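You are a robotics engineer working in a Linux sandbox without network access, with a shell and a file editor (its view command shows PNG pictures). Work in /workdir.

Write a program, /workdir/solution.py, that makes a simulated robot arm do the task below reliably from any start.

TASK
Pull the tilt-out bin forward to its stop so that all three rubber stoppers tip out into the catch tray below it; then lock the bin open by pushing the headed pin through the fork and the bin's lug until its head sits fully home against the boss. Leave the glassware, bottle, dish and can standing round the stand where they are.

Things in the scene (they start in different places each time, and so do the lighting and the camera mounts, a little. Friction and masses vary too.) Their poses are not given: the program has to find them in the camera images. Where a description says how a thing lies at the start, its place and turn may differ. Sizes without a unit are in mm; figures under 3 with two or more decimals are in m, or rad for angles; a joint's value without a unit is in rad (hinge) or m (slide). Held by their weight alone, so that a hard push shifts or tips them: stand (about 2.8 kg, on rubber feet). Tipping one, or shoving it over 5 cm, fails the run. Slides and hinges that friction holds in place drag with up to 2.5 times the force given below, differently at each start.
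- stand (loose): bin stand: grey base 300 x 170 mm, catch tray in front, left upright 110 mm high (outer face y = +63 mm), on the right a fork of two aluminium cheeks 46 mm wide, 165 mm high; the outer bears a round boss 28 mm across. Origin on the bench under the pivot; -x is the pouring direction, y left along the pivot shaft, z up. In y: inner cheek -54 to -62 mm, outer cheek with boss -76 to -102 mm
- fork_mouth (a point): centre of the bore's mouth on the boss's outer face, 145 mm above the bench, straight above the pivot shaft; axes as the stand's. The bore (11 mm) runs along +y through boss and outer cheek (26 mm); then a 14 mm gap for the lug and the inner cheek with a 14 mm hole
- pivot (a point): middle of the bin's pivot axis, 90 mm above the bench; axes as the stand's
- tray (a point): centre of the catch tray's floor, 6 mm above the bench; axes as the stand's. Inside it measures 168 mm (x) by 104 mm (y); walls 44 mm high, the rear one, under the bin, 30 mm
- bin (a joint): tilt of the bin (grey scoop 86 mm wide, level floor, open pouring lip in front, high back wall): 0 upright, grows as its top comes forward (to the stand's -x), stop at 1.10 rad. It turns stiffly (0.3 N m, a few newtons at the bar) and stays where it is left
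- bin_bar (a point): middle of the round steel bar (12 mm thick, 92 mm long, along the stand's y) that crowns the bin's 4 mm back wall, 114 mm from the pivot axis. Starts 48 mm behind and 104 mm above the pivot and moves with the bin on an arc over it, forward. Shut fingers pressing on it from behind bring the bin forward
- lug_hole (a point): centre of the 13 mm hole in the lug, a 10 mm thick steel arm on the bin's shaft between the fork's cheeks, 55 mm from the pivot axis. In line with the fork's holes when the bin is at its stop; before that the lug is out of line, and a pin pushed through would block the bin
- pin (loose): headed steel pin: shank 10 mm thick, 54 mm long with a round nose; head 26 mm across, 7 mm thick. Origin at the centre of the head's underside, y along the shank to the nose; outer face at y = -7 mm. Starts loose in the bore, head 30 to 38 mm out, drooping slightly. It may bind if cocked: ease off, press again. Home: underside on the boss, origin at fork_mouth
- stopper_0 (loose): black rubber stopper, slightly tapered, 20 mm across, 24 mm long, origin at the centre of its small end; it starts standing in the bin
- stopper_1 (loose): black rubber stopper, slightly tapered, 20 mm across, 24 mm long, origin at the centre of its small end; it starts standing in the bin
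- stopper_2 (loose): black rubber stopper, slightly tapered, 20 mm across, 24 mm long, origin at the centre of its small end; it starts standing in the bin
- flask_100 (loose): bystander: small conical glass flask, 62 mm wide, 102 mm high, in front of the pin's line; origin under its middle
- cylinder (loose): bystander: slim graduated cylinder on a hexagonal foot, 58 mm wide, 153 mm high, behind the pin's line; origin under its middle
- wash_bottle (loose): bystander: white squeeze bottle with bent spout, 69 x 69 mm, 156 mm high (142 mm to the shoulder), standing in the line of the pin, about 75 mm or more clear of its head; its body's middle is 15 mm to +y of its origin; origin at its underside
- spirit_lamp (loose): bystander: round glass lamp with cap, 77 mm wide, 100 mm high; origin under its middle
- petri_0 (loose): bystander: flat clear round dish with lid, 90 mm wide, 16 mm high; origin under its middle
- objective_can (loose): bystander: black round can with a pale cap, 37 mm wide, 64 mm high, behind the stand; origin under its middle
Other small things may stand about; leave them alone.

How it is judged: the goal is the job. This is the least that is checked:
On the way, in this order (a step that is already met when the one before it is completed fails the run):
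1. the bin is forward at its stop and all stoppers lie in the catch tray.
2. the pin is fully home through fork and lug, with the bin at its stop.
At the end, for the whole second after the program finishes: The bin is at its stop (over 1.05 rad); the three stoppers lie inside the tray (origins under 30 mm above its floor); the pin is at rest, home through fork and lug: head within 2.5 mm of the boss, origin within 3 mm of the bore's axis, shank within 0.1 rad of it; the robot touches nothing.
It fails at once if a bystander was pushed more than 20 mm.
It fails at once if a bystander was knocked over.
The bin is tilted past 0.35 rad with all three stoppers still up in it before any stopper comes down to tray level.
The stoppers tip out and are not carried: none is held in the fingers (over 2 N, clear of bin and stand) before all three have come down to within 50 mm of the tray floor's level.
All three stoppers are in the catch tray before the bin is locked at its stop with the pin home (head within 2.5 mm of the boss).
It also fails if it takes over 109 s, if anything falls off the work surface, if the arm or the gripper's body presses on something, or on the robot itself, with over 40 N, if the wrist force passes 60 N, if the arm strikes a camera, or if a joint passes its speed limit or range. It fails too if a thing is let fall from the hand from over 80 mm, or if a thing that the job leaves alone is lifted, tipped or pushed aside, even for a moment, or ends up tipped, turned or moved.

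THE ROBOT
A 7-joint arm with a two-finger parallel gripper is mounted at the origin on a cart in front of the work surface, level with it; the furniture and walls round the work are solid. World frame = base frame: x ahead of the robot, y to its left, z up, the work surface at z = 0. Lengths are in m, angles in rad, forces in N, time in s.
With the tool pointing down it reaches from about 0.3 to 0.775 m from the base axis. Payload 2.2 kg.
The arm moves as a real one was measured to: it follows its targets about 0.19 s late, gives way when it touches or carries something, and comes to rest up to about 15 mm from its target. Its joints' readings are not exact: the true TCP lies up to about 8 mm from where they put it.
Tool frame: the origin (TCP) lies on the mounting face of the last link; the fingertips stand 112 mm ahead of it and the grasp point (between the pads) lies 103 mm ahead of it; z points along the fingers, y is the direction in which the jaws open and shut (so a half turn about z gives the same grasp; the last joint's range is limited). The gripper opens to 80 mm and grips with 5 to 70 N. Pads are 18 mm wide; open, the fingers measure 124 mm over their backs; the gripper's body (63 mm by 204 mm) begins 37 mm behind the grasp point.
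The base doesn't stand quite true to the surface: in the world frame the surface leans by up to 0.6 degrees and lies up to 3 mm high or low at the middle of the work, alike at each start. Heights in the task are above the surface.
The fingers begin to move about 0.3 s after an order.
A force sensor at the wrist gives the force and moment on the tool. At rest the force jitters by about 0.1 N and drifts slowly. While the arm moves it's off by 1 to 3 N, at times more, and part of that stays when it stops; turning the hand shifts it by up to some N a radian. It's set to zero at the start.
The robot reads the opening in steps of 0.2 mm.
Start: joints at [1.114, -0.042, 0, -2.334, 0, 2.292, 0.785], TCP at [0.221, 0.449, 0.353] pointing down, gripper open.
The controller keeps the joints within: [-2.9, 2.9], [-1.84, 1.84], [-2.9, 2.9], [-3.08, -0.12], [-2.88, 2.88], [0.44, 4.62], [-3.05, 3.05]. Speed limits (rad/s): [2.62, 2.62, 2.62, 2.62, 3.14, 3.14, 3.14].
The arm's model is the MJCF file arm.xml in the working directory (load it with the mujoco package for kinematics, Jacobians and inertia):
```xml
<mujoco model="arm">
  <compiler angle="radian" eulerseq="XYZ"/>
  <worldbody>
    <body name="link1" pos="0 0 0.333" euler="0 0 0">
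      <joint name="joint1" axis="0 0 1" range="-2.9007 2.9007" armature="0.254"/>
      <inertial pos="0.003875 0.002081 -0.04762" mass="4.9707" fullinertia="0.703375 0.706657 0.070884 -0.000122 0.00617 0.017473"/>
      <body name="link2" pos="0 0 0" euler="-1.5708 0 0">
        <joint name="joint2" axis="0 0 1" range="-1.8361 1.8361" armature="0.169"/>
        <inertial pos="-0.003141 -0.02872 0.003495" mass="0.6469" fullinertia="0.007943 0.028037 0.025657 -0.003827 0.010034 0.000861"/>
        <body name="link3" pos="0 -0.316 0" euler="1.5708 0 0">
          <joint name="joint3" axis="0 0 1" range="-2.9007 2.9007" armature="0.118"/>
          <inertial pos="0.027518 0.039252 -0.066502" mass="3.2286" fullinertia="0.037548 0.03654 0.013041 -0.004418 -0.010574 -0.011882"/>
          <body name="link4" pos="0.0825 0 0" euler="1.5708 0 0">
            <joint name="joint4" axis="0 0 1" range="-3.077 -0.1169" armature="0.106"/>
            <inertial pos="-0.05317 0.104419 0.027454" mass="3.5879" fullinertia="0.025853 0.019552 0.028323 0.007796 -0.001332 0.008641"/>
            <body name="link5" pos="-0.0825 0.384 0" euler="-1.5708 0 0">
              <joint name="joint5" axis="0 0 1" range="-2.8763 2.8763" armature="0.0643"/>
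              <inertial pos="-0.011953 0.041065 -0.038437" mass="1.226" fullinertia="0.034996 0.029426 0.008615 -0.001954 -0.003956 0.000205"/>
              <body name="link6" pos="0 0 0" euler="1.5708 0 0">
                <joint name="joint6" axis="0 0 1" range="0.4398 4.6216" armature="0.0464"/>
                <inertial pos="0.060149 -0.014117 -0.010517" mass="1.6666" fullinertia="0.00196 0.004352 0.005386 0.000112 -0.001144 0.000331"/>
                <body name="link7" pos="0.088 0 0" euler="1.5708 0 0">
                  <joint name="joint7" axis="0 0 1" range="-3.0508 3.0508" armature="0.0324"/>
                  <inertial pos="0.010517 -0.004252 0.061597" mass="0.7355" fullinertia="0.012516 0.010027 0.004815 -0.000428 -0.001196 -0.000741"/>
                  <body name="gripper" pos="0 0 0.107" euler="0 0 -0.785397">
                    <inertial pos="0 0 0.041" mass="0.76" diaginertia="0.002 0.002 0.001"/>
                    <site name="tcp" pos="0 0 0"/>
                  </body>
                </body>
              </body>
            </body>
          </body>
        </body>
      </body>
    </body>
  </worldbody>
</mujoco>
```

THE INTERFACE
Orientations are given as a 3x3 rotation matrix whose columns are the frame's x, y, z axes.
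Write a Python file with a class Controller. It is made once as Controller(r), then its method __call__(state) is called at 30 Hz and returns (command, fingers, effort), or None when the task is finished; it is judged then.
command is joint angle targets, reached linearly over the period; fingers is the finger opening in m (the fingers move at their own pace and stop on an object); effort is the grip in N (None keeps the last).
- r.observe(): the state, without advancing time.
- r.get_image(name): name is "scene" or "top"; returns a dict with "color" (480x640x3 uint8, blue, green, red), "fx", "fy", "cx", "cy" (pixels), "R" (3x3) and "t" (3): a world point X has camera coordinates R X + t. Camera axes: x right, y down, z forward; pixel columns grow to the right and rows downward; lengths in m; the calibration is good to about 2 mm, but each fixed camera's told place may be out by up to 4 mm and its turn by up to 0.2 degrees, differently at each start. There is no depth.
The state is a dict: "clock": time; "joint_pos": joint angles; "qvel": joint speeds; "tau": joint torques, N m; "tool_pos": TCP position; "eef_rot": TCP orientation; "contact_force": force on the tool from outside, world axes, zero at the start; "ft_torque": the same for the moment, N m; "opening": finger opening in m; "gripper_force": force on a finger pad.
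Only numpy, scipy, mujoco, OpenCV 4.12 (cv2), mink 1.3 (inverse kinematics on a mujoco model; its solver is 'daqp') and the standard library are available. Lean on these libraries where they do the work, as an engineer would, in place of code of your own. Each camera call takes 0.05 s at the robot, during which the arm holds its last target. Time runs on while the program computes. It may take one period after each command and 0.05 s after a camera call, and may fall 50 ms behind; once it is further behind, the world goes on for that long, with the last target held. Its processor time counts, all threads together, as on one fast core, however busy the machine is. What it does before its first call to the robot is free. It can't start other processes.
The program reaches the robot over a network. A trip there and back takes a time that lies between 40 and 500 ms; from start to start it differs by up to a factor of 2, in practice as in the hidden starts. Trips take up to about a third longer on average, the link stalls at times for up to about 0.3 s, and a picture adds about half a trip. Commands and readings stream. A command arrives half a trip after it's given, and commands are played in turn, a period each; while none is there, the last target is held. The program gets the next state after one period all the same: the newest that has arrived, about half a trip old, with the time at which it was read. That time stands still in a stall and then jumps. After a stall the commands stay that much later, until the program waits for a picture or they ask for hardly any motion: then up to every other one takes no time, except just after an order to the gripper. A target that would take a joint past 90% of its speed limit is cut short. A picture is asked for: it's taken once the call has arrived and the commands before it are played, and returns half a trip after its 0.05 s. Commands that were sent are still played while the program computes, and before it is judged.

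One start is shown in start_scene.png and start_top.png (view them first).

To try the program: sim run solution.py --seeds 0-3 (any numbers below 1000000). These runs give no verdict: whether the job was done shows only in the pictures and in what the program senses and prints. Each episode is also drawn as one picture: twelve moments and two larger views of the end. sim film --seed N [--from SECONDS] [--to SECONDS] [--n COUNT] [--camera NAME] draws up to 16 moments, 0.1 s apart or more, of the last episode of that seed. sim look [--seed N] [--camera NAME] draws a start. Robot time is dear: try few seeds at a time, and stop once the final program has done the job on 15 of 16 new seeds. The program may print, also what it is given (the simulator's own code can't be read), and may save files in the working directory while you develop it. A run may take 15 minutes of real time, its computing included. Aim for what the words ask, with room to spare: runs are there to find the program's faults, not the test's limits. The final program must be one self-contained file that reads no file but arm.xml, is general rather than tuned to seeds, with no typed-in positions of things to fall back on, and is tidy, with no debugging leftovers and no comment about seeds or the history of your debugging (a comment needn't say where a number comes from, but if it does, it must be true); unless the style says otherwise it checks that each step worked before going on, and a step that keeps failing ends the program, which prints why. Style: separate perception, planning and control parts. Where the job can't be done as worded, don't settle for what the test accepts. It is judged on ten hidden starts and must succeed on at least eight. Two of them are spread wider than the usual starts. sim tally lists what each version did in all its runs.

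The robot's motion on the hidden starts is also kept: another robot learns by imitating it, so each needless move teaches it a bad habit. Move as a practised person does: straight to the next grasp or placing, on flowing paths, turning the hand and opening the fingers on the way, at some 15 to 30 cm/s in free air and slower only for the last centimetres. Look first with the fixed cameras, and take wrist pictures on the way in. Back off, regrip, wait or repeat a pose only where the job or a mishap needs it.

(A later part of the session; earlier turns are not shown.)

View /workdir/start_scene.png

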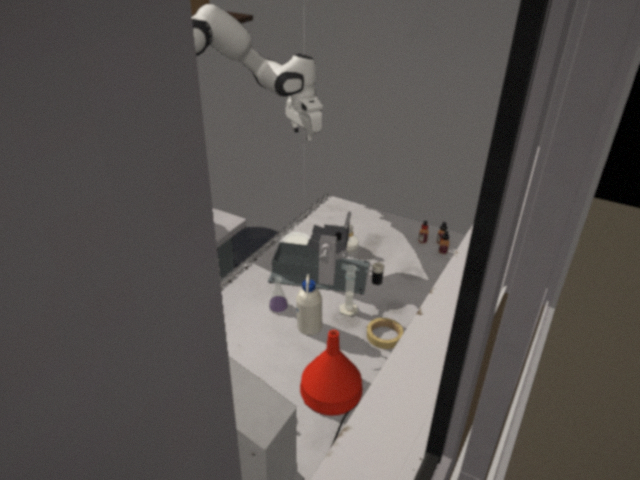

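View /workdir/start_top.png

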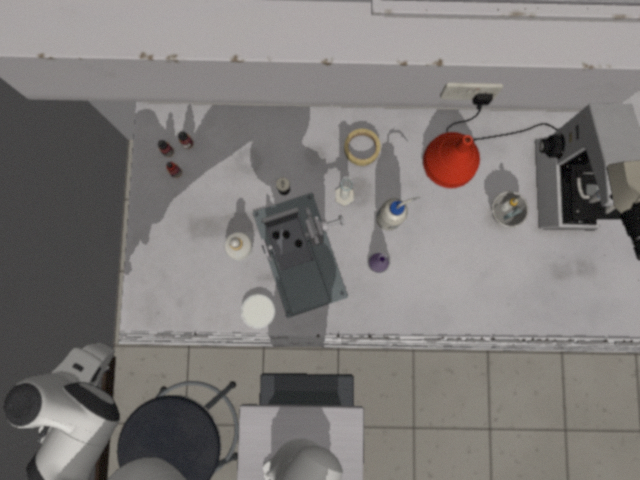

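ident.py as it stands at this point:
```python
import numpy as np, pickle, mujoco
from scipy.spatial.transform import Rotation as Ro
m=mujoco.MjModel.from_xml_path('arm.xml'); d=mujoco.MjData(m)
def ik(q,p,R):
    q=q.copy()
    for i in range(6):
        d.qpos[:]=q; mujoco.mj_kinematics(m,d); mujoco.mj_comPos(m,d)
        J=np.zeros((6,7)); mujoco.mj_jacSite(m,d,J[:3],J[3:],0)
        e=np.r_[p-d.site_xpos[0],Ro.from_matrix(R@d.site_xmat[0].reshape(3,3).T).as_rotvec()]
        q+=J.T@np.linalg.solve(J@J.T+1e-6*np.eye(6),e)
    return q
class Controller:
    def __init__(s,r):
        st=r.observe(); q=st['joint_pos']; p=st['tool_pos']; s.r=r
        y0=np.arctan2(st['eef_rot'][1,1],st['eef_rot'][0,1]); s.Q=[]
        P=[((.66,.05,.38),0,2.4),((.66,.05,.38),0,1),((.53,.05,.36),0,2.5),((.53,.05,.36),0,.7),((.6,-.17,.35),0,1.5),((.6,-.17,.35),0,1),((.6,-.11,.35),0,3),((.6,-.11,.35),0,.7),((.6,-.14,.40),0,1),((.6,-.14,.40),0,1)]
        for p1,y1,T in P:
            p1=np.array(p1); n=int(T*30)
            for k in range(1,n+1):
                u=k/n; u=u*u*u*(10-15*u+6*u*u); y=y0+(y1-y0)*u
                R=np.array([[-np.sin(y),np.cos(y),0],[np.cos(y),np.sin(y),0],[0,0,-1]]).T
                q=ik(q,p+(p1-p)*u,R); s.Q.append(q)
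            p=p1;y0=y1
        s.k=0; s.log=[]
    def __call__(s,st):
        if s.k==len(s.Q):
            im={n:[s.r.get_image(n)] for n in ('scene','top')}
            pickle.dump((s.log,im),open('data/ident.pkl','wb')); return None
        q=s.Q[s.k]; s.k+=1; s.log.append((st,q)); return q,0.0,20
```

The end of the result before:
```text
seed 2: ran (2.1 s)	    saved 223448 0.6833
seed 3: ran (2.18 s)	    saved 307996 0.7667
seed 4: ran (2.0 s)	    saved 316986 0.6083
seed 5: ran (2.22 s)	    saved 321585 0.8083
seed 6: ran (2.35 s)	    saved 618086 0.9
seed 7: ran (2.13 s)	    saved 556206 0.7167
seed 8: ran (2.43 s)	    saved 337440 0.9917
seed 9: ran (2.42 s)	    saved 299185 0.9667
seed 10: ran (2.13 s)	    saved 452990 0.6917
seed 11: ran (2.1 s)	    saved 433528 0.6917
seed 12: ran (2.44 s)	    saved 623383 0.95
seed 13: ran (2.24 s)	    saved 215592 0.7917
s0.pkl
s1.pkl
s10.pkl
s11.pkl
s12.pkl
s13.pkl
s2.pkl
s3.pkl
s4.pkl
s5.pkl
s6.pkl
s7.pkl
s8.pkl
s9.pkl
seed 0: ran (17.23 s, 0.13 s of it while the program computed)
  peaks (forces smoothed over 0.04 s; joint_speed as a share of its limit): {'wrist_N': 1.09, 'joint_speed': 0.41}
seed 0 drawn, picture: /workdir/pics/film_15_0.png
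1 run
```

```bash
cd /workdir; python -c "import matplotlib" ; cat > util.py <<'E'
import pickle,cv2,numpy as np,mujoco
m=mujoco.MjModel.from_xml_path('arm.xml'); d=mujoco.MjData(m)
def fk(q):
    d.qpos[:]=q; mujoco.mj_kinematics(m,d); return d.site_xpos[0].copy(), d.site_xmat[0].reshape(3,3).copy()
def proj(c,X):
    p=(np.atleast_2d(X)@c['R'].T+c['t']); return np.c_[c['fx']*p[:,0]/p[:,2]+c['cx'],c['fy']*p[:,1]/p[:,2]+c['cy']]
COL=[(0,0,220),(0,160,0),(220,0,0),(0,160,200),(200,0,200),(180,180,0),(0,0,0)]
def plot(fn,t,panels,W=1500,H=230):
    out=[]
    for name,Y in panels:
        Y=np.asarray(Y,float).reshape(len(t),-1); im=np.full((H,W,3),255,np.uint8)
        lo,hi=np.nanmin(Y),np.nanmax(Y); hi+=1e-9
        X=lambda v:60+(v-t[0])/(t[-1]-t[0])*(W-70); Yf=lambda v:H-15-(v-lo)/(hi-lo)*(H-30)
        stp=10**np.floor(np.log10((hi-lo)/2)); stp*= 1 if (hi-lo)/stp<8 else 2 if (hi-lo)/stp<14 else 5
        for v in np.arange(np.ceil(lo/stp)*stp,hi,stp):
            cv2.line(im,(60,int(Yf(v))),(W,int(Yf(v))),(220,)*3); cv2.putText(im,f'{v:.3g}',(2,int(Yf(v))+4),0,.4,(0,0,0))
        for v in range(int(t[0])+1,int(t[-1])+1):
            cv2.line(im,(int(X(v)),0),(int(X(v)),H),(220,)*3); cv2.putText(im,str(v),(int(X(v)),H-2),0,.4,(0,0,0))
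        for j in range(Y.shape[1]): cv2.polylines(im,[np.c_[X(np.array(t)),Yf(Y[:,j])].astype(np.int32)],False,COL[j%7],1,cv2.LINE_AA)
        cv2.putText(im,name,(70,14),0,.5,(0,0,0)); out.append(im)
    cv2.imwrite(fn,np.vstack(out))
E
cat > a1.py <<'E'
from util import *
log,im=pickle.load(open('data/ident.pkl','rb'))
t=np.arange(len(log))/30; ck=np.array([s['clock'] for s,q in log]); Q=np.array([q for s,q in log]); q=np.array([s['joint_pos'] for s,_ in log])
P=np.array([fk(x)[0] for x in Q]); p=np.array([s['tool_pos'] for s,_ in log])
for L in range(4,16): print(L,np.abs(Q[:-L]-q[L:]).mean())
L=min(range(4,20),key=lambda L:np.abs(Q[:-L]-q[L:]).mean())
plot('pics/p.png',t[L:],[('q',Q[:-L]),('dq',Q[:-L]-q[L:]),('dp',(P[:-L]-p[L:])*1e3),('F',[s['contact_force'] for s,_ in log[L:]]),('lag',(t-ck)[L:])])
ims=[]
for i in range(14):
    c=pickle.load(open(f'data/s{i}.pkl','rb'))['top'][0]; ims.append(c['color'][120:360,180:500])
ims+= [ims[0]*0]
cv2.imwrite('pics/all.png',np.vstack([np.hstack(ims[i*5:i*5+5]) for i in range(3)]))
ims=[]
for i in range(14):
    c=pickle.load(open(f'data/s{i}.pkl','rb'))['scene'][0]; ims.append(c['color'][140:380,160:480])
ims+= [ims[0]*0]
cv2.imwrite('pics/all2.png',np.vstack([np.hstack(ims[i*5:i*5+5]) for i in range(3)]))
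E
python a1.py
```

View /workdir/pics/p.png

View /workdir/pics/all.png

View /workdir/pics/all2.png

View /workdir/pics/film_15_0.png

```text
4 0.0469282325535389
5 0.0444573802128681
6 0.041970994357623186
7 0.03946926100198987
8 0.036954339439868165
9 0.03442533187539799
10 0.03188254605435351
11 0.02932706019789216
12 0.0267594695319399
13 0.024180764772689777
14 0.02159384261050017
15 0.019037917228663853
Traceback (most recent call last):
  File "<string>", line 1, in <module>
    import matplotlib
ModuleNotFoundError: No module named 'matplotlib'
```

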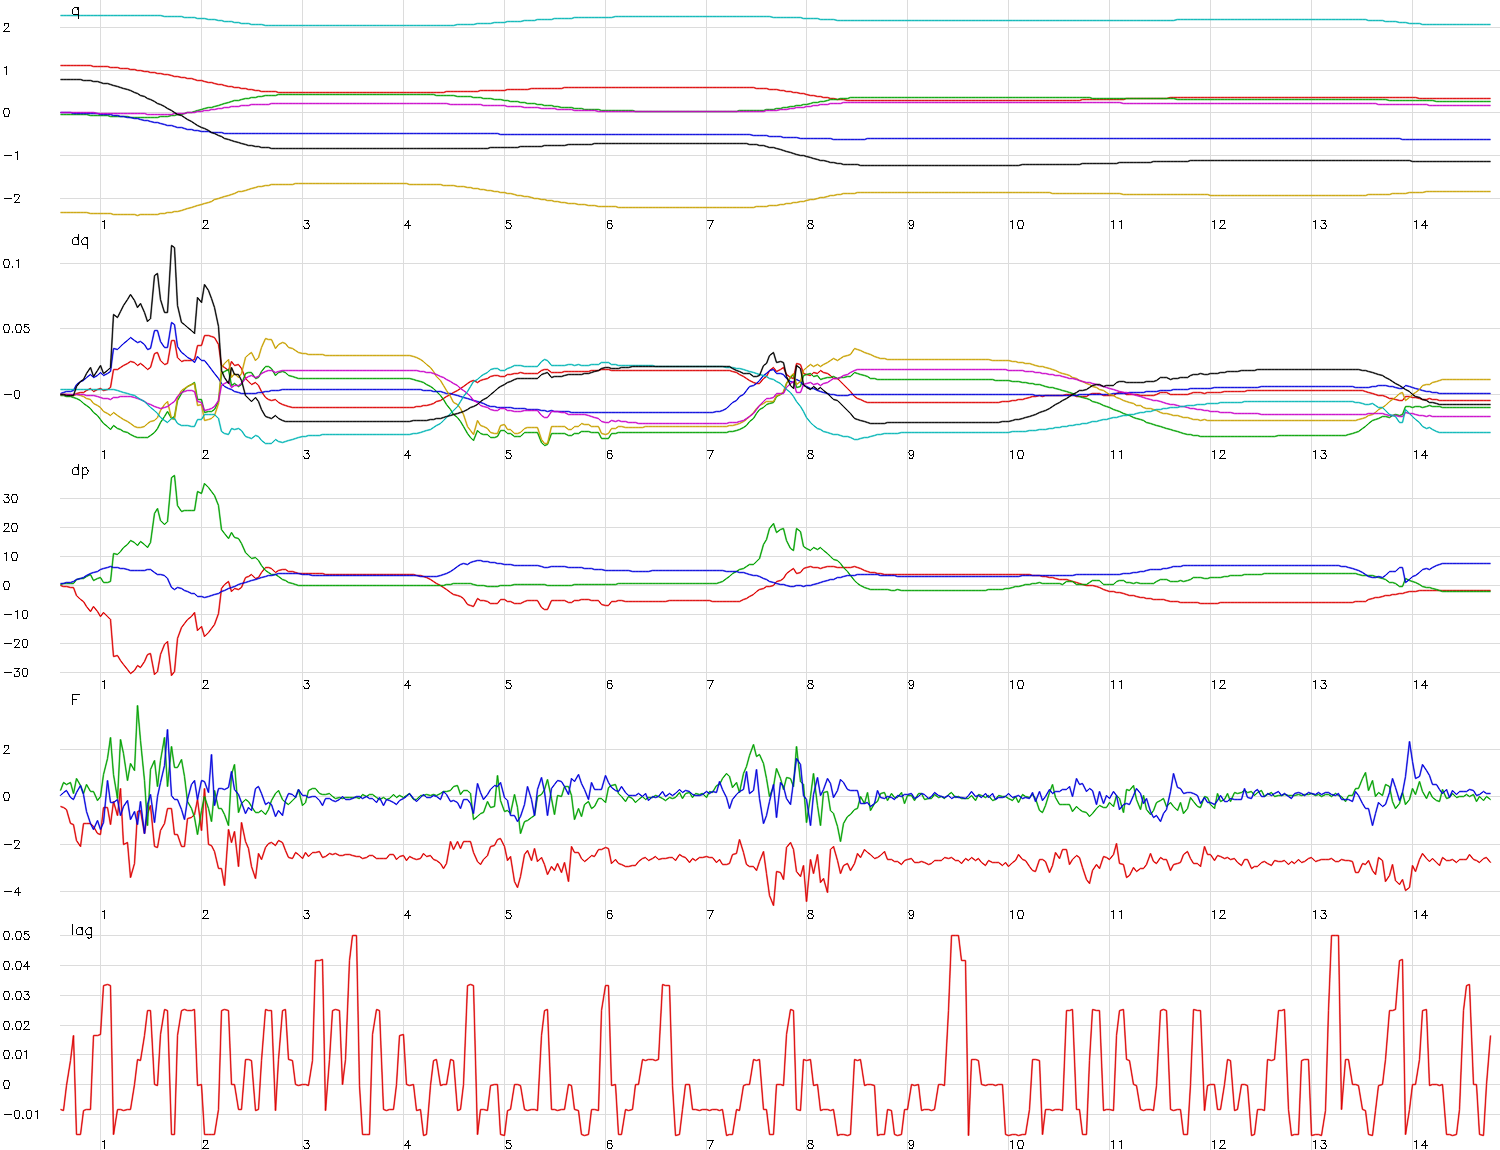

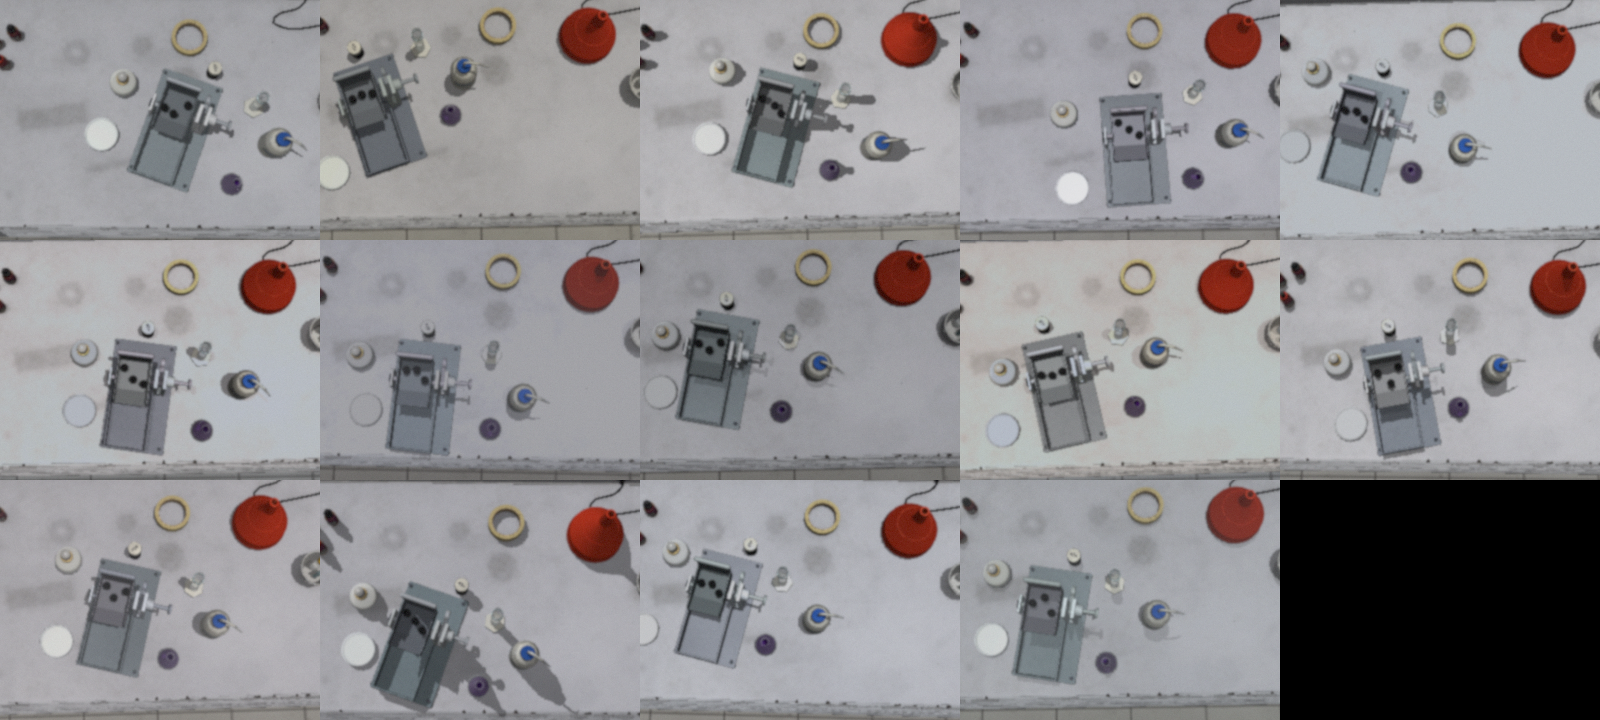

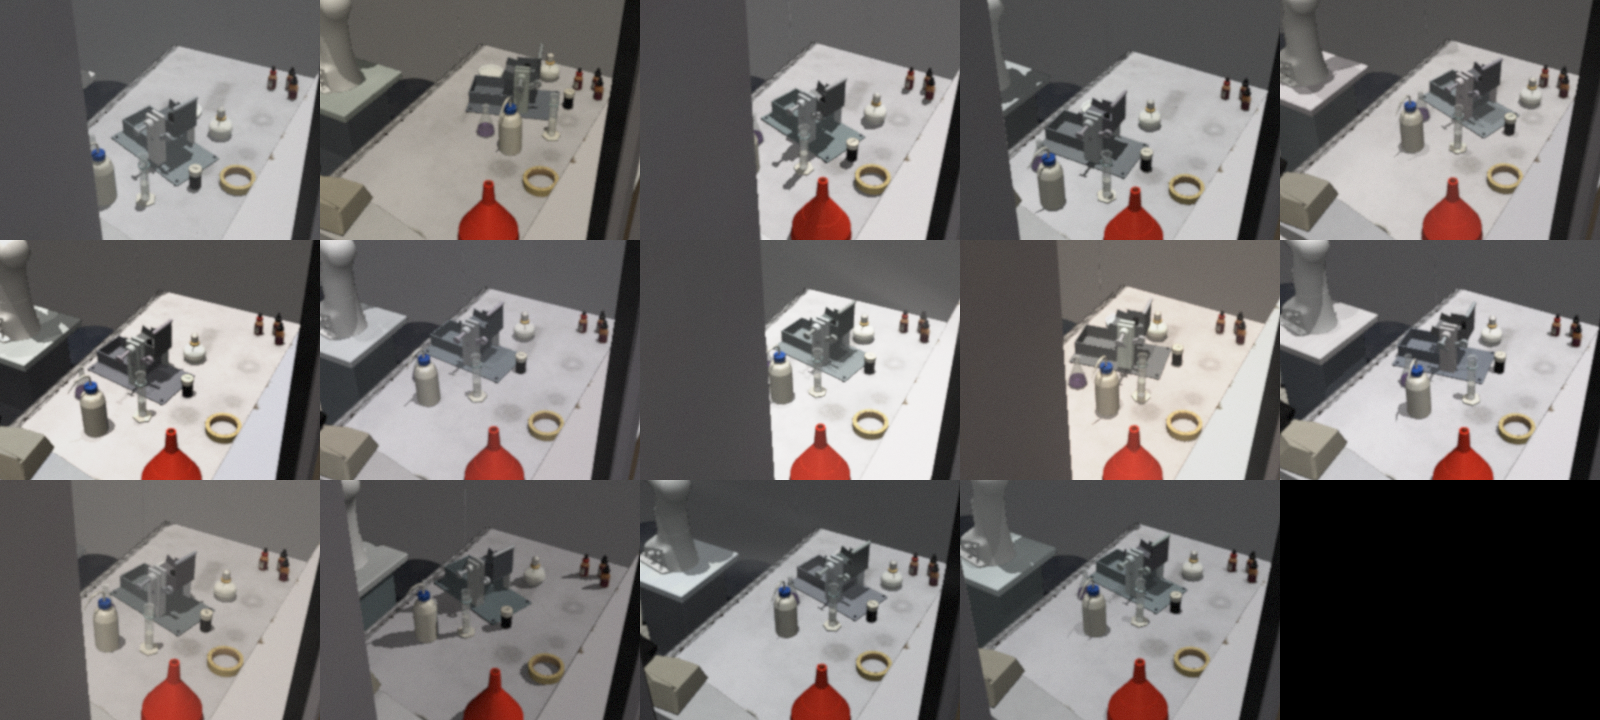

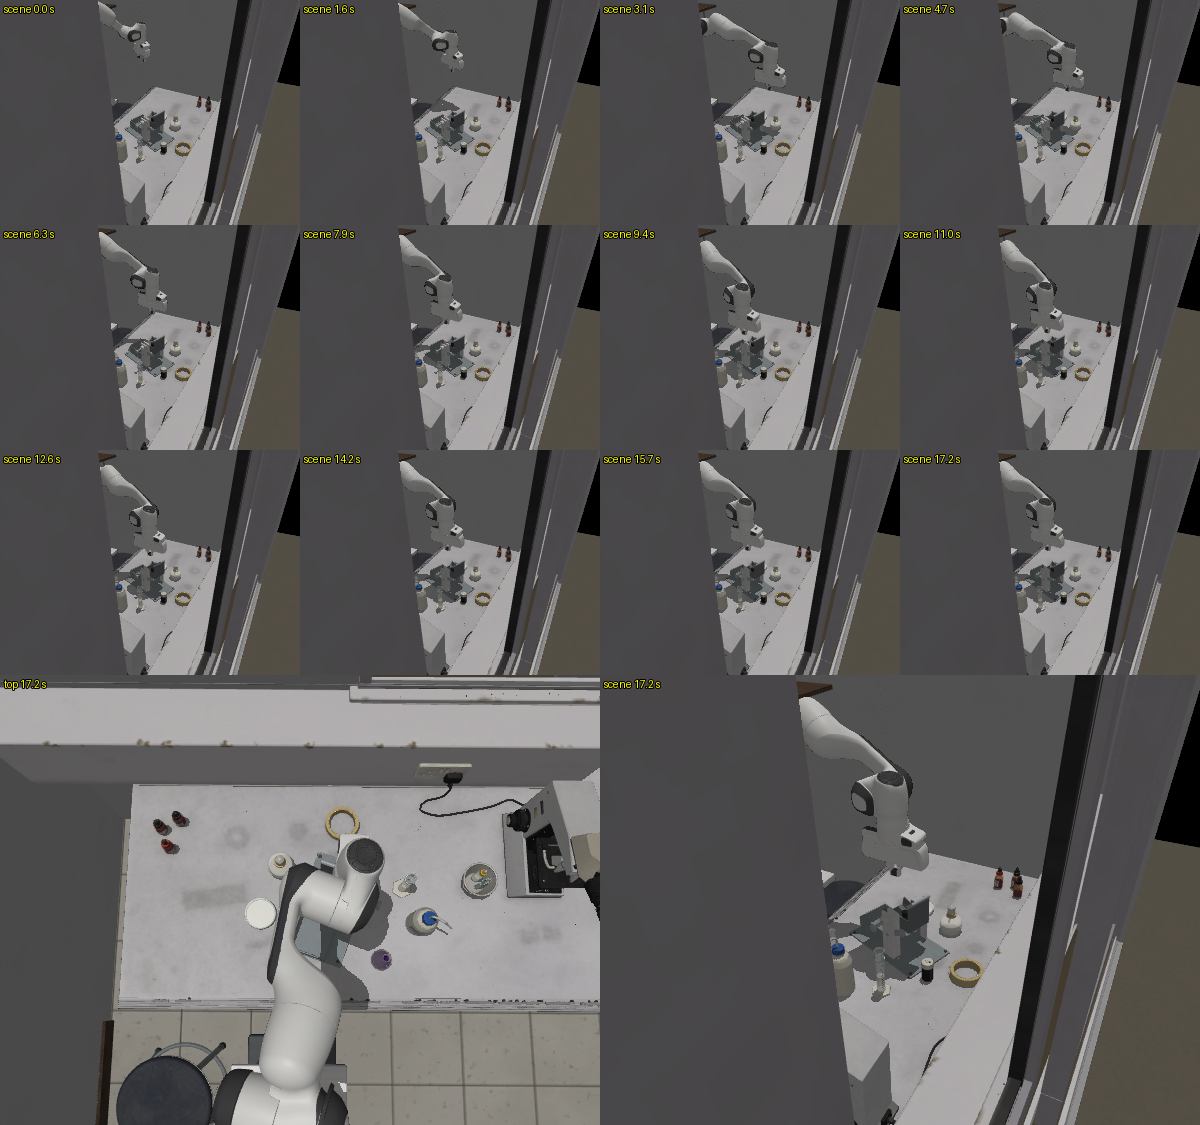

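```bash
cd /workdir; cat > a2.py <<'E'
from util import *
np.set_printoptions(precision=3,suppress=True,linewidth=150)
log,im=pickle.load(open('data/ident.pkl','rb'))
t=np.arange(len(log))/30; ck=np.array([s['clock'] for s,q in log]); Q=np.array([q for s,q in log]); q=np.array([s['joint_pos'] for s,_ in log])
qv=np.array([s['qvel'] for s,_ in log]); tau=np.array([s['tau'] for s,_ in log])
G=[];Js=[]
for x in q:
    d.qpos[:]=x; d.qvel[:]=0; mujoco.mj_forward(m,d); G.append(d.qfrc_bias.copy()); J=np.zeros((6,7)); mujoco.mj_jacSite(m,d,J[:3],J[3:],0); Js.append(J)
G=np.array(G)
def E(L): return np.array([np.interp(ck-L,t,Q[:,j]) for j in range(7)]).T-q
for L in np.arange(.5,.9,.03): print(round(L,2),np.abs(np.diff(E(L),axis=0)).mean())
e=E(.70)
from scipy.spatial.transform import Rotation as Ro
plot('pics/p.png',t,[('e',e),('tau-g',tau-G),('qv',np.clip(qv,-.1,.1)),('dp',np.einsum('nij,nj->ni',Js,e)[:,:3]*1e3),('dr',np.einsum('nij,nj->ni',Js,e)[:,3:])])
for k in (5,115,205,290,390,440): print(k,e[k],(tau-G)[k],Js[k]@e[k]*1e3)
E
python a2.py
```

View /workdir/pics/p.png

```text
0.5 0.0006846033774808569
0.53 0.0005810858356415999
0.56 0.0005334611885732613
0.59 0.0005346066364317818
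0.62 0.0005798796978790331
0.65 0.000669190395974589
0.68 0.0007818652401530739
0.71 0.0009108774462792927
0.74 0.0010466819676995252
0.77 0.0011869946667869792
0.8 0.001330946814036791
0.83 0.0014779355948161261
0.86 0.0016267176360080936
0.89 0.001776168527025683
5 [-0.    -0.    -0.    -0.001  0.     0.004 -0.   ] [ 0.031 -0.123  0.04   0.244 -0.003  0.018  0.059] [ 0.012 -0.012 -0.001  2.498 -1.224 -0.008]
115 [-0.01   0.012  0.004  0.03   0.018 -0.031 -0.02 ] [-0.038 -0.197  0.383  1.527  0.692 -0.679 -0.306] [ 3.972 -0.24   3.274 14.409 12.028 10.18 ]
205 [ 0.018 -0.029 -0.014 -0.024 -0.022  0.021  0.021] [ 1.11  -1.944 -0.404 -0.017 -0.839  0.784  0.321] [ -5.325   0.501   5.21   -3.391 -22.739  -3.932]
290 [-0.006  0.011 -0.     0.026  0.019 -0.029 -0.022] [ 0.12  -0.193  0.187  1.512  0.68  -0.624 -0.32 ] [ 3.762 -1.731  3.169 15.544  6.381  9.285]
390 [ 0.003 -0.032  0.006 -0.02  -0.015 -0.006  0.019] [ 1.097 -2.285  0.814  0.042 -0.426 -0.235  0.298] [-5.683  3.999  6.753  7.491 -0.347 -5.626]
440 [-0.005 -0.01   0.001  0.011 -0.017 -0.029 -0.008] [-0.204 -1.629 -0.348  1.384 -0.884 -0.64  -0.251] [-1.541 -2.08   7.623 -3.059 12.076 14.105]
```

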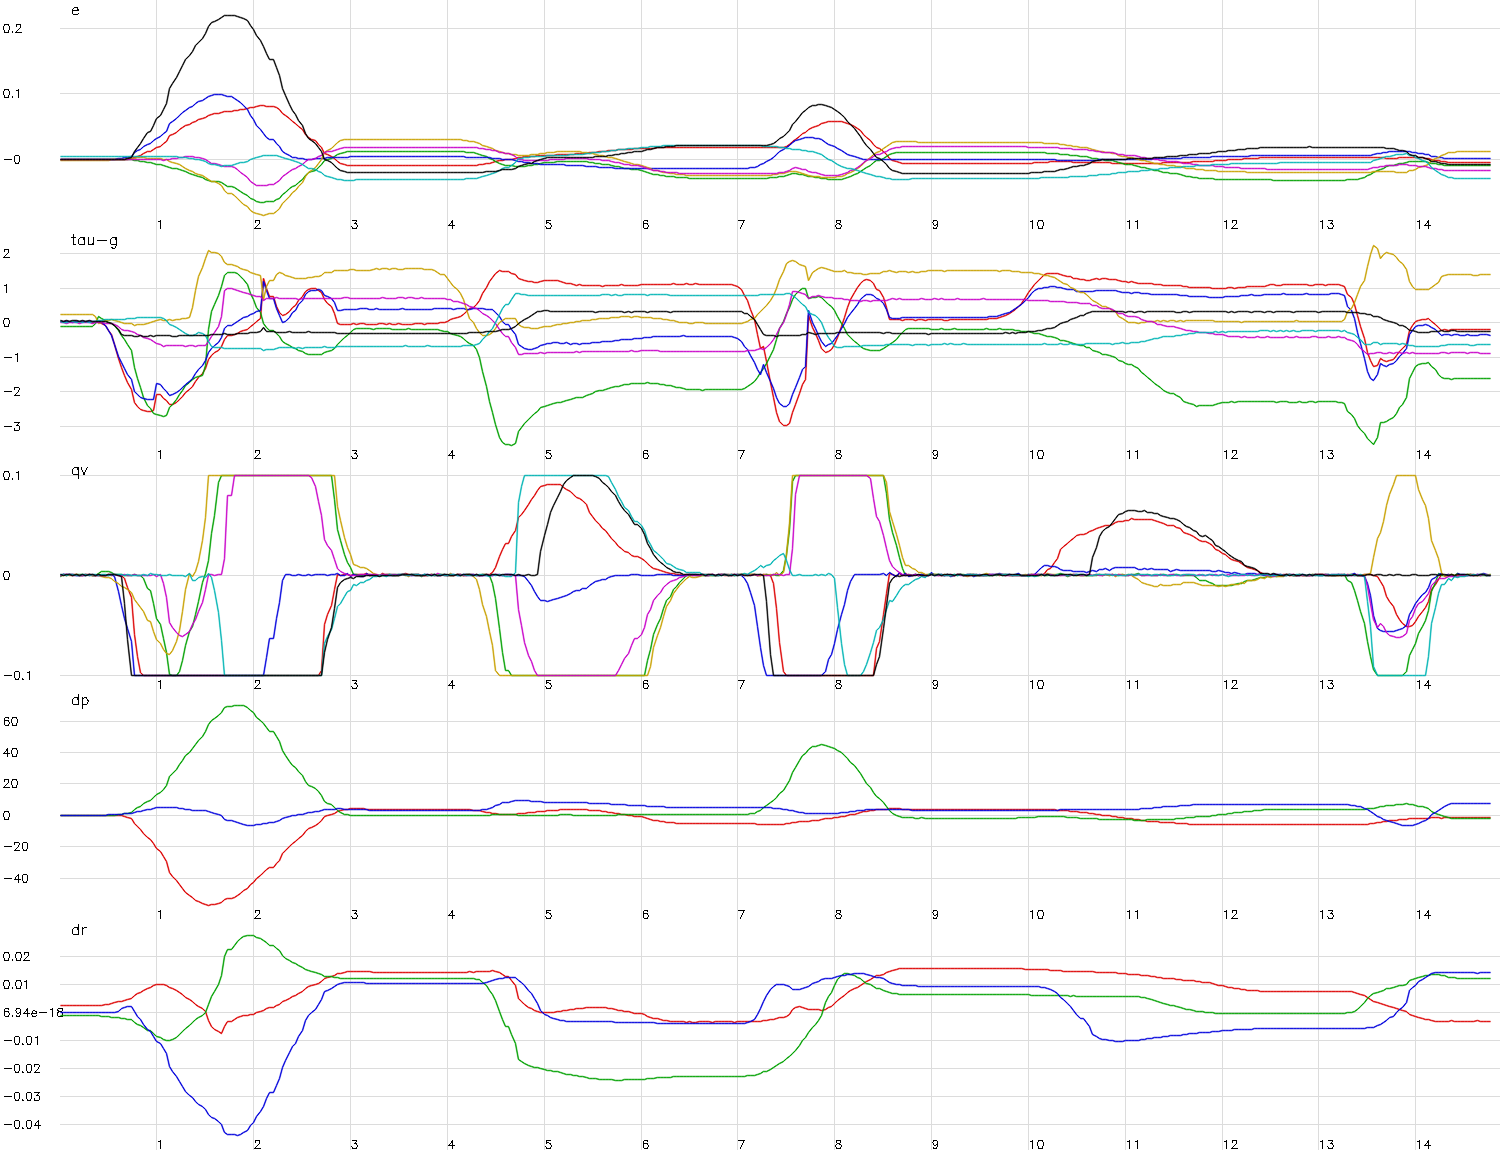

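```bash
cd /workdir; cat >> a2.py <<'E'
Js=np.array(Js)
best=[]
for L in np.arange(.3,.5,.02):
  e=E(L); A=[];b=[]
  for k in range(0,len(t)):
    if np.abs(qv[k]).max()>.3: continue
    J=Js[k]; 
    A.append(np.c_[np.diag(e[k]),J[:3].T@J[:3]@e[k],J[3:].T@J[3:]@e[k],-np.diag(qv[k]),-J[:3].T@J[:3]@qv[k],-J[3:].T@J[3:]@qv[k],np.eye(7)]); b.append(tau[k]-G[k])
  A=np.vstack(A);b=np.concatenate(b); x=np.linalg.lstsq(A,b,rcond=None)[0]; print(round(L,2),np.std(A@x-b).round(3),x)
E
python a2.py | tail -22
```

```text
390 [ 0.003 -0.032  0.006 -0.02  -0.015 -0.006  0.019] [ 1.097 -2.285  0.814  0.042 -0.426 -0.235  0.298] [-5.683  3.999  6.753  7.491 -0.347 -5.626]
440 [-0.005 -0.01   0.001  0.011 -0.017 -0.029 -0.008] [-0.204 -1.629 -0.348  1.384 -0.884 -0.64  -0.251] [-1.541 -2.08   7.623 -3.059 12.076 14.105]
0.3 0.208 [ 30.998  32.024  42.012  21.72   34.369  24.069  10.755 191.007   7.077   6.833   6.816  12.183   5.934   4.501   3.943   2.349  22.216   1.177
   0.405  -0.312   0.229   0.41    0.015  -0.011   0.03 ]
0.32 0.174 [ 32.057  31.684  44.565  22.761  34.911  24.671  11.288 233.382   8.073   6.624   6.803  12.019   6.174   4.65    3.856   2.31   28.257   1.425
   0.383  -0.219   0.222   0.332   0.007  -0.011   0.03 ]
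0.34 0.137 [ 33.072  30.793  47.012  23.574  35.221  24.97   11.397 282.599   9.586   6.412   6.691  11.442   6.329   4.683   3.633   2.143  34.041   1.68
   0.355  -0.116   0.212   0.242  -0.004  -0.014   0.031]
0.36 0.102 [ 34.132  29.511  49.072  24.137  35.313  24.935  11.058 335.593  11.581   6.261   6.523  10.294   6.402   4.596   3.27    1.865  38.488   1.93
   0.323  -0.008   0.2     0.146  -0.017  -0.02    0.034]
0.38 0.077 [ 35.026  28.068  50.919  24.421  35.232  24.621  10.353 388.143  13.914   6.184   6.35    8.571   6.404   4.384   2.793   1.531  40.614   2.089
   0.288   0.097   0.185   0.05   -0.032  -0.027   0.038]
0.4 0.078 [ 35.733  26.915  52.147  24.513  35.034  24.092   9.437 431.969  16.288   6.178   6.231   6.287   6.347   4.053   2.228   1.181  39.073   2.169
   0.256   0.183   0.17   -0.029  -0.047  -0.035   0.042]
0.42 0.109 [ 35.975  26.388  52.889  24.465  34.792  23.509   8.54  459.674  18.28    6.237   6.182   3.66    6.238   3.624   1.624   0.853  33.404   2.161
   0.231   0.234   0.157  -0.082  -0.061  -0.04    0.045]
0.44 0.148 [ 35.62   26.644  53.127  24.345  34.555  22.987   7.835 467.418  19.605   6.236   6.171   0.979   6.065   3.116   1.018   0.562  24.18    2.092
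   0.217   0.244   0.147  -0.1    -0.072  -0.041   0.047]
0.46 0.186 [ 34.763  27.488  52.874  24.181  34.33   22.589   7.4   457.698  20.186   6.132   6.122  -1.458   5.806   2.568   0.433   0.292  12.913   2.082
   0.215   0.216   0.14   -0.089  -0.079  -0.039   0.048]
0.48 0.22 [ 33.393  28.562  52.534  23.927  34.128  22.348   7.208 437.249  20.15    5.89    5.971  -3.504   5.462   1.992  -0.122   0.04    1.337   2.096
   0.22    0.163   0.137  -0.06   -0.084  -0.034   0.047]
```

```bash
cd /workdir; cat > v1.py <<'E'
from util import *
from scipy.optimize import minimize
from scipy.ndimage import map_coordinates
def toW(pose,P):
    c,s=np.cos(pose[2]),np.sin(pose[2]); P=np.asarray(P,float)
    return np.stack([pose[0]+c*P[...,0]-s*P[...,1],pose[1]+s*P[...,0]+c*P[...,1],P[...,2]],-1)
def samp(c,im,X):
    uv=proj(c,X.reshape(-1,3)).reshape(*X.shape[:-1],2).astype(np.float32)
    return cv2.remap(im,uv[...,0],uv[...,1],cv2.INTER_CUBIC)
def rect(pose,off):
    a=np.linspace(-.14,.14,40); b=np.linspace(-.075,.075,22)
    P=[(x,s*(.085+off),.006) for x in a for s in(-1,1)]+[(s*(.15+off),y,.006) for y in b for s in (-1,1)]
    return toW(pose,P)[None]
if __name__=='__main__':
  res=[];avg={z:[] for z in (.006,.044,.11,.145,.165,.194)}
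  for i in range(14):
    c=pickle.load(open(f'data/s{i}.pkl','rb'))['top'][0]; g=np.log(c['color'].astype(np.float32).mean(2)+10)
    best=(-1,)
    G=np.stack([*np.meshgrid(np.arange(.35,.8,.004),np.arange(-.25,.3,.004),indexing='ij')],-1)
    for yaw in np.arange(-.6,.6,.03):
        o=toW((0,0,yaw),np.dstack([*np.meshgrid(np.arange(-.4,.4,.004),np.arange(-.4,.4,.004),indexing='ij'),np.full((200,200),.006)]))+[.55,0,0]
        im=samp(c,g,o); gx=np.clip(np.gradient(im,axis=0),-.1,.1); gy=np.clip(np.gradient(im,axis=1),-.1,.1)
        sx=cv2.boxFilter(gx,-1,(43,1),normalize=False); sy=cv2.boxFilter(gy,-1,(1,75),normalize=False)
        S=np.roll(sx,-37,0)-np.roll(sx,38,0)+np.roll(sy,-21,1)-np.roll(sy,21,1)
        k=np.unravel_index(S.argmax(),S.shape)
        if S[k]>best[0]: best=(S[k],*o[k][:2],yaw)
    f=lambda p:-np.tanh((samp(c,g,rect(p,.002))-samp(c,g,rect(p,-.002)))/.3).mean()
    r=minimize(f,best[1:],method='Nelder-Mead',options=dict(initial_simplex=np.array(best[1:])+np.r_[np.zeros((1,3)),np.diag([.003,.003,.02])]))
    print(i,best[0],r.x.round(4),r.fun); res.append(r.x)
    for z in avg:
        X,Y=np.meshgrid(np.arange(.18,-.18,-.0005),np.arange(.12,-.18,-.0005),indexing='ij')
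        avg[z].append(samp(c,c['color'],toW(r.x,np.dstack([X,Y,X*0+z]))))
  np.save('data/rect.npy',res)
  out=[]
  for z in avg:
    im=np.clip(np.mean(avg[z],0)*1.4,0,255).astype(np.uint8)
    for v in range(-160,180,20):
        cv2.putText(im,str(v),(0,(180-v)*2+4),0,.35,(0,0,200)); cv2.putText(im,str(v),((120-v)*2-10,10),0,.35,(0,0,200))
        for w in range(-160,120,20): cv2.circle(im,((120-w)*2,(180-v)*2),1,(0,0,255),-1)
    cv2.putText(im,str(z),(400,700),0,.8,(0,0,200)); out.append(im)
  cv2.imwrite('pics/p.png',np.vstack([np.hstack(out[:3]),np.hstack(out[3:])]))
E
python v1.py
```

View /workdir/pics/p.png

```text
0 19.520065 [ 0.589  -0.1132 -0.3475] -0.3952648341655731
1 22.620447 [0.5974 0.1777 0.3192] -0.6487530469894409
2 20.870676 [ 0.5789 -0.0186 -0.2836] -0.5133005380630493
3 19.68375 [ 0.5129 -0.1197  0.0583] -0.4104253947734833
4 22.109413 [ 0.5852  0.1102 -0.299 ] -0.5558199286460876
5 22.302954 [ 0.5073 -0.0283 -0.1544] -0.5979810357093811
6 19.258278 [ 0.4884  0.0587 -0.0803] -0.3870159685611725
7 22.003454 [ 0.568   0.109  -0.1938] -0.5150310397148132
8 22.349178 [0.5268 0.0598 0.2018] -0.5772246718406677
9 20.470135 [0.5084 0.0395 0.1912] -0.46904298663139343
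10 22.172867 [ 0.5526  0.0064 -0.2424] -0.5544913411140442
11 21.456596 [ 0.4981  0.0749 -0.3293] -0.5029622912406921
12 19.935917 [ 0.5777  0.1289 -0.2279] -0.5223591327667236
13 21.027845 [ 0.5228  0.105  -0.1728] -0.4513421654701233
```

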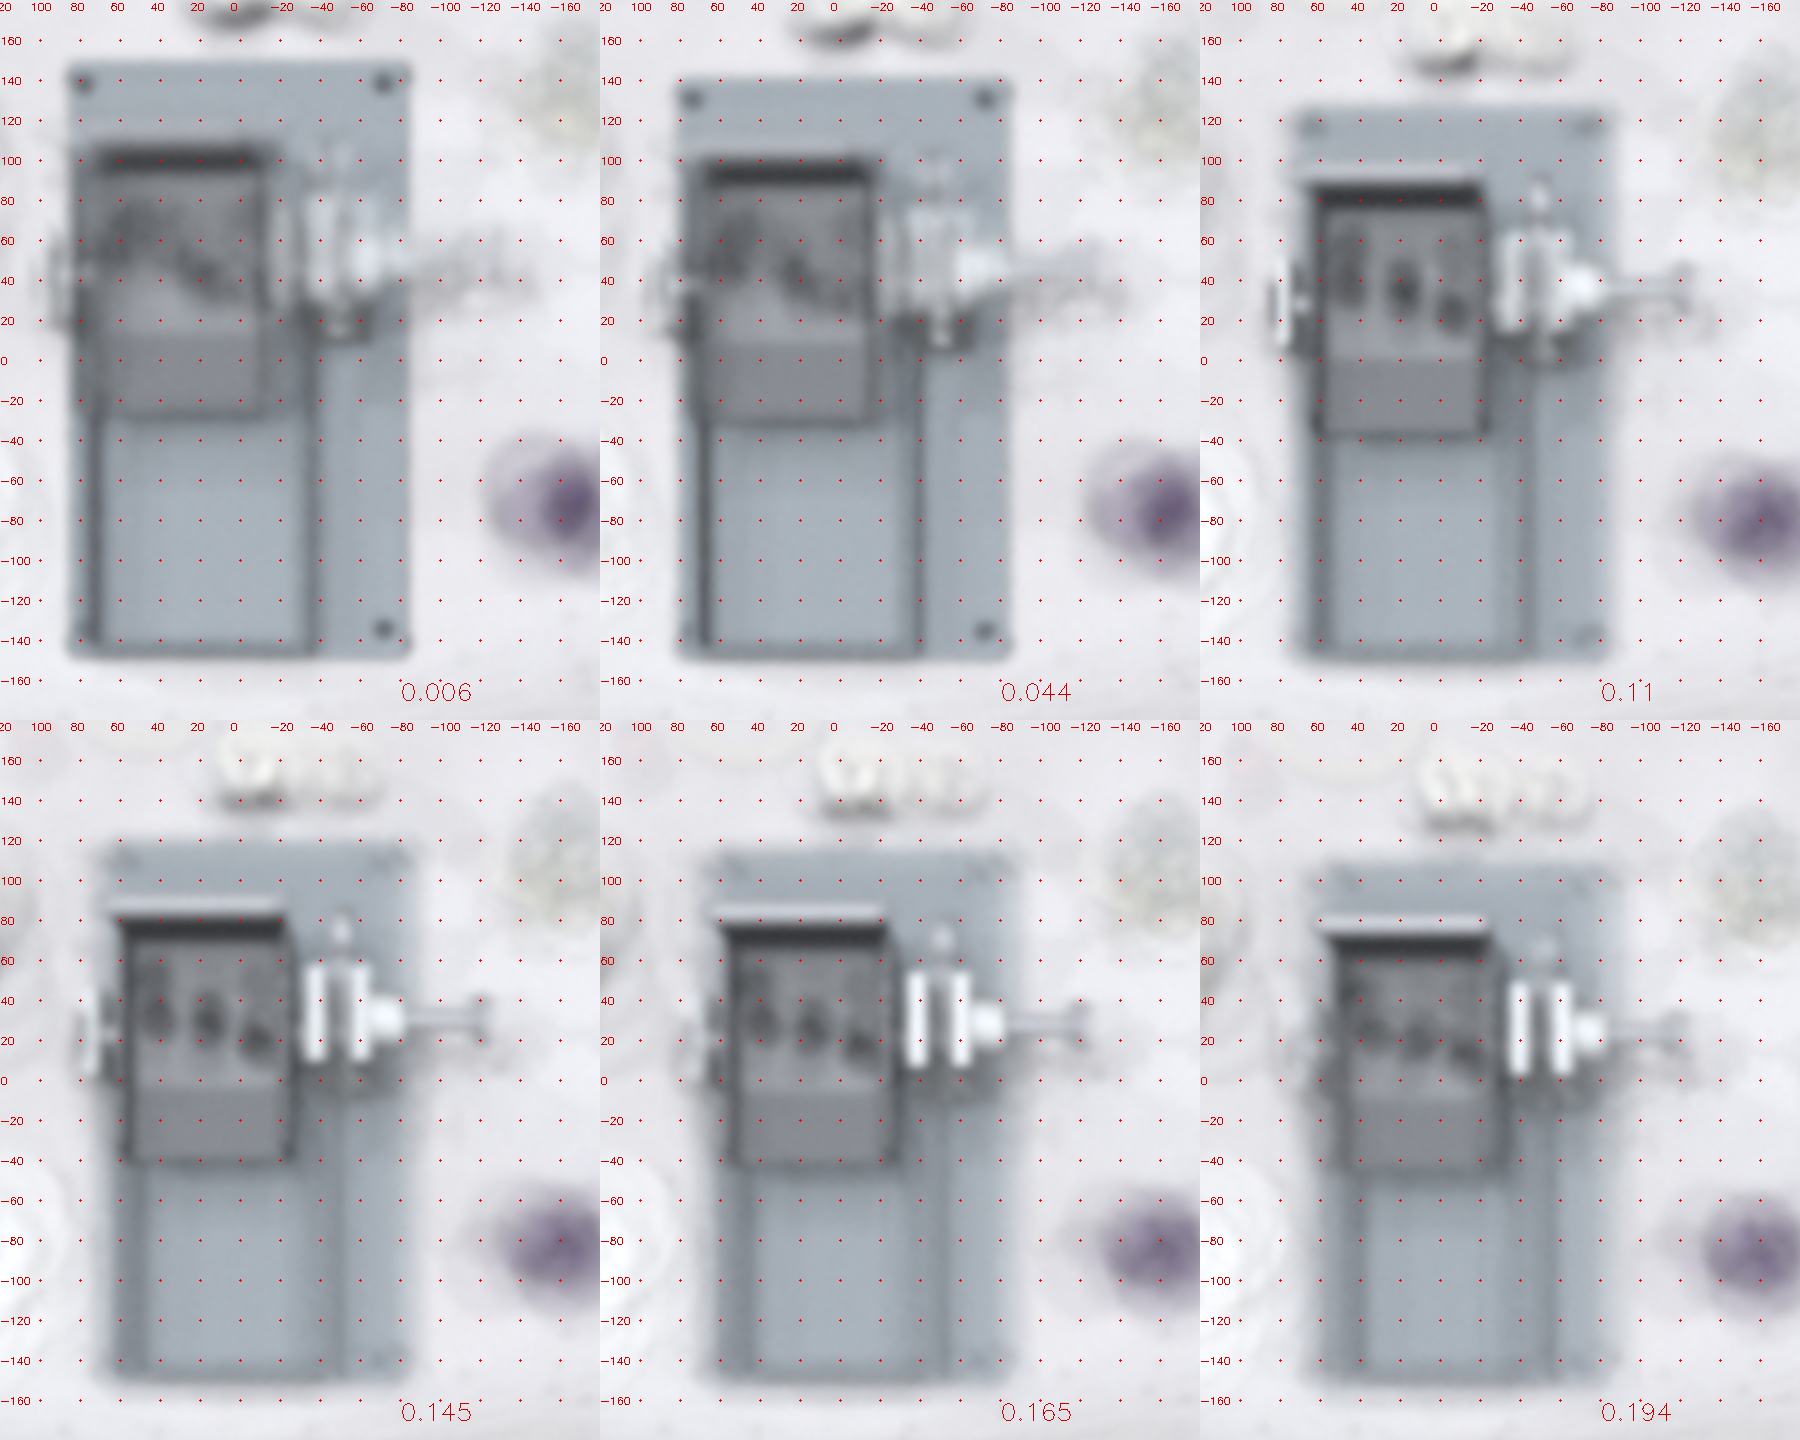

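```bash
cd /workdir; cat >> a2.py <<'E'
from scipy.ndimage import gaussian_filter1d as gf
_,u=np.unique(ck,return_index=True); tt=np.arange(0,ck[-1],1/30); I=lambda Y:np.array([np.interp(tt,ck[u],Y[u,j]) for j in range(7)]).T
qi,vi,ti=I(q),I(qv),I(tau); ai=np.gradient(gf(vi,1,axis=0),1/30,axis=0); R=[]
for k in range(len(tt)):
    d.qpos[:]=qi[k]; d.qvel[:]=vi[k]; d.qacc[:]=ai[k]; mujoco.mj_inverse(m,d); R.append(ti[k]-d.qfrc_inverse)
R=np.array(R)
for j in range(7):
    k=np.abs(vi[:,j])>.006; A=np.c_[np.sign(vi[k,j]),vi[k,j],np.ones(k.sum())]; x=np.linalg.lstsq(A,R[k,j],rcond=None)[0]; print(j,x,np.std(A@x-R[k,j]).round(2))
E
python a2.py | tail -7
cat > occ.py <<'E'
from util import *
from v1 import toW
from scipy.optimize import least_squares
S={2:[(0,0,.08,.06),(0,-.12,0,.06),(0,-.17,0,.06)],3:[(0,0,-.06,.06),(0,0,-.1,.06),(.08,.06,0,.055),(.08,.02,0,.055)],4:[(0,0,.02,.055),(0,0,.06,.055),(-.08,.095,0,.06),(-.08,.06,0,.055)],
5:[(0,.055,0,.05),(0,.08,0,.05),(0,0,-.22,.06),(0,.04,-.18,.05),(0,.075,-.13,.035),(0,.085,-.09,.035),(0,.09,-.05,.035)],6:[(0,0,0,.05),(.04,0,0,.05),(.088,.03,0,.048),(.088,-.01,0,.048)],7:[(0,0,.07,.048)]}
def spheres(q):
    p,R=fk(q); o=[]
    for l,ss in S.items():
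        b=d.body(f'link{l}')
        o+=[(*(b.xpos+b.xmat.reshape(3,3)@s[:3]),s[3]) for s in ss]
    o+=[(*(p+R@[0,y,.04]),.035) for y in np.linspace(-.075,.075,5)]
    return np.array(o)
C=np.array([.366,-.02,1.485])
def vis(q,P):
    s=spheres(q); u=P-C; u/=np.linalg.norm(u,axis=1)[:,None]; w=s[:,:3]-C
    return (np.sqrt((w**2).sum(1)[None]-(u@w.T)**2)>s[:,3]).all(1)
from scipy.spatial.transform import Rotation as Ro
for x,y,yaw in [(.62,.19,.3),(.62,-.13,-.35),(.54,-.13,.05),(.54,0,-.15),(.53,.06,.2),(.6,0,-.3),(.52,.1,-.33),(.6,-.12,.3)]:
  print((x,y,yaw))
  for roll in (0,.25):
   row=[]
   for q3 in (0,.4,.8,1.2,1.5):
    pose=(x,y,yaw); R=Ro.from_euler('z',yaw).as_matrix()@Ro.from_euler('x',roll).as_matrix()@np.array([[0,1,0],[1,0,0],[0,0,-1.]]); p=toW(pose,[0,-.17,.138])-.112*R[:,2]
    def f(q):
        a,B=fk(q); return np.r_[a-p,Ro.from_matrix(B@R.T).as_rotvec(),q[2]-q3]
    r=least_squares(f,[-q3,.3,q3,-2,0,2.3,-.8]); 
    P=toW(pose,[(a,b,.016) for a in np.linspace(-.165,-.04,10) for b in np.linspace(-.042,.042,8)])
    row.append(f"{vis(r.x,P).mean():.2f}(q2 {r.x[1]:.2f} q5 {r.x[4]:.2f})")
   print('  ',roll,*row)
E
python occ.py
```

```text
0 [0.855 0.589 0.276] 0.11
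1 [ 1.064  0.186 -1.136] 0.16
2 [0.756 0.033 0.092] 0.12
3 [0.747 0.098 0.782] 0.05
4 [ 0.75   0.245 -0.06 ] 0.06
5 [0.717 0.073 0.065] 0.02
6 [ 0.315  0.014 -0.001] 0.01
(0.62, 0.19, 0.3)
   0 0.24(q2 0.58 q5 -0.00) 0.61(q2 0.62 q5 -0.30) 0.93(q2 0.77 q5 -0.65) 1.00(q2 1.08 q5 -1.07) 1.00(q2 1.42 q5 -1.42)
   0.25 0.79(q2 0.62 q5 0.29) 1.00(q2 0.66 q5 -0.01) 1.00(q2 0.81 q5 -0.37) 1.00(q2 1.13 q5 -0.84) 1.00(q2 1.46 q5 -1.22)
(0.62, -0.13, -0.35)
   0 1.00(q2 0.48 q5 -0.00) 1.00(q2 0.51 q5 -0.27) 1.00(q2 0.65 q5 -0.60) 1.00(q2 0.98 q5 -1.03) 1.00(q2 1.39 q5 -1.41)
   0.25 1.00(q2 0.50 q5 0.33) 1.00(q2 0.54 q5 0.06) 1.00(q2 0.68 q5 -0.30) 1.00(q2 1.03 q5 -0.81) 1.00(q2 1.44 q5 -1.23)
(0.54, -0.13, 0.05)
   0 0.75(q2 0.46 q5 -0.00) 1.00(q2 0.49 q5 -0.27) 1.00(q2 0.63 q5 -0.59) 1.00(q2 0.96 q5 -1.02) 1.00(q2 1.38 q5 -1.40)
   0.25 1.00(q2 0.53 q5 0.25) 1.00(q2 0.57 q5 -0.01) 1.00(q2 0.71 q5 -0.33) 1.00(q2 1.04 q5 -0.79) 1.00(q2 1.43 q5 -1.19)
(0.54, 0, -0.15)
   0 0.76(q2 0.26 q5 -0.00) 0.93(q2 0.28 q5 -0.18) 1.00(q2 0.37 q5 -0.42) 1.00(q2 0.68 q5 -0.86) 1.00(q2 1.26 q5 -1.34)
   0.25 1.00(q2 0.28 q5 0.36) 1.00(q2 0.30 q5 0.19) 1.00(q2 0.40 q5 -0.06) 1.00(q2 0.74 q5 -0.61) 1.00(q2 1.37 q5 -1.21)
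(0.53, 0.06, 0.2)
   0 0.38(q2 0.33 q5 -0.00) 0.64(q2 0.36 q5 -0.22) 0.91(q2 0.47 q5 -0.50) 1.00(q2 0.80 q5 -0.94) 1.00(q2 1.32 q5 -1.37)
   0.25 0.94(q2 0.38 q5 0.30) 1.00(q2 0.41 q5 0.09) 1.00(q2 0.53 q5 -0.20) 1.00(q2 0.88 q5 -0.70) 1.00(q2 1.39 q5 -1.18)
(0.6, 0, -0.3)
   0 0.86(q2 0.33 q5 -0.00) 1.00(q2 0.36 q5 -0.22) 1.00(q2 0.47 q5 -0.50) 1.00(q2 0.80 q5 -0.94) 1.00(q2 1.32 q5 -1.37)
   0.25 1.00(q2 0.34 q5 0.38) 1.00(q2 0.37 q5 0.17) 1.00(q2 0.48 q5 -0.14) 1.00(q2 0.84 q5 -0.72) 1.00(q2 1.41 q5 -1.25)
(0.52, 0.1, -0.33)
   0 0.89(q2 0.09 q5 -0.00) 0.95(q2 0.09 q5 -0.07) 1.00(q2 0.13 q5 -0.17) 1.00(q2 0.26 q5 -0.44) 1.00(q2 1.00 q5 -1.20)
   0.25 1.00(q2 0.09 q5 0.48) 1.00(q2 0.09 q5 0.42) 1.00(q2 0.12 q5 0.33) 1.00(q2 0.24 q5 0.06) 1.00(q2 0.27 q5 -0.05)
(0.6, -0.12, 0.3)
   0 0.42(q2 0.69 q5 -0.00) 0.81(q2 0.74 q5 -0.33) 1.00(q2 0.88 q5 -0.69) 1.00(q2 1.16 q5 -1.10) 1.00(q2 1.45 q5 -1.44)
   0.25 0.96(q2 0.81 q5 0.19) 1.00(q2 0.85 q5 -0.12) 1.00(q2 0.99 q5 -0.48) 1.00(q2 1.24 q5 -0.89) 1.00(q2 1.47 q5 -1.21)
```

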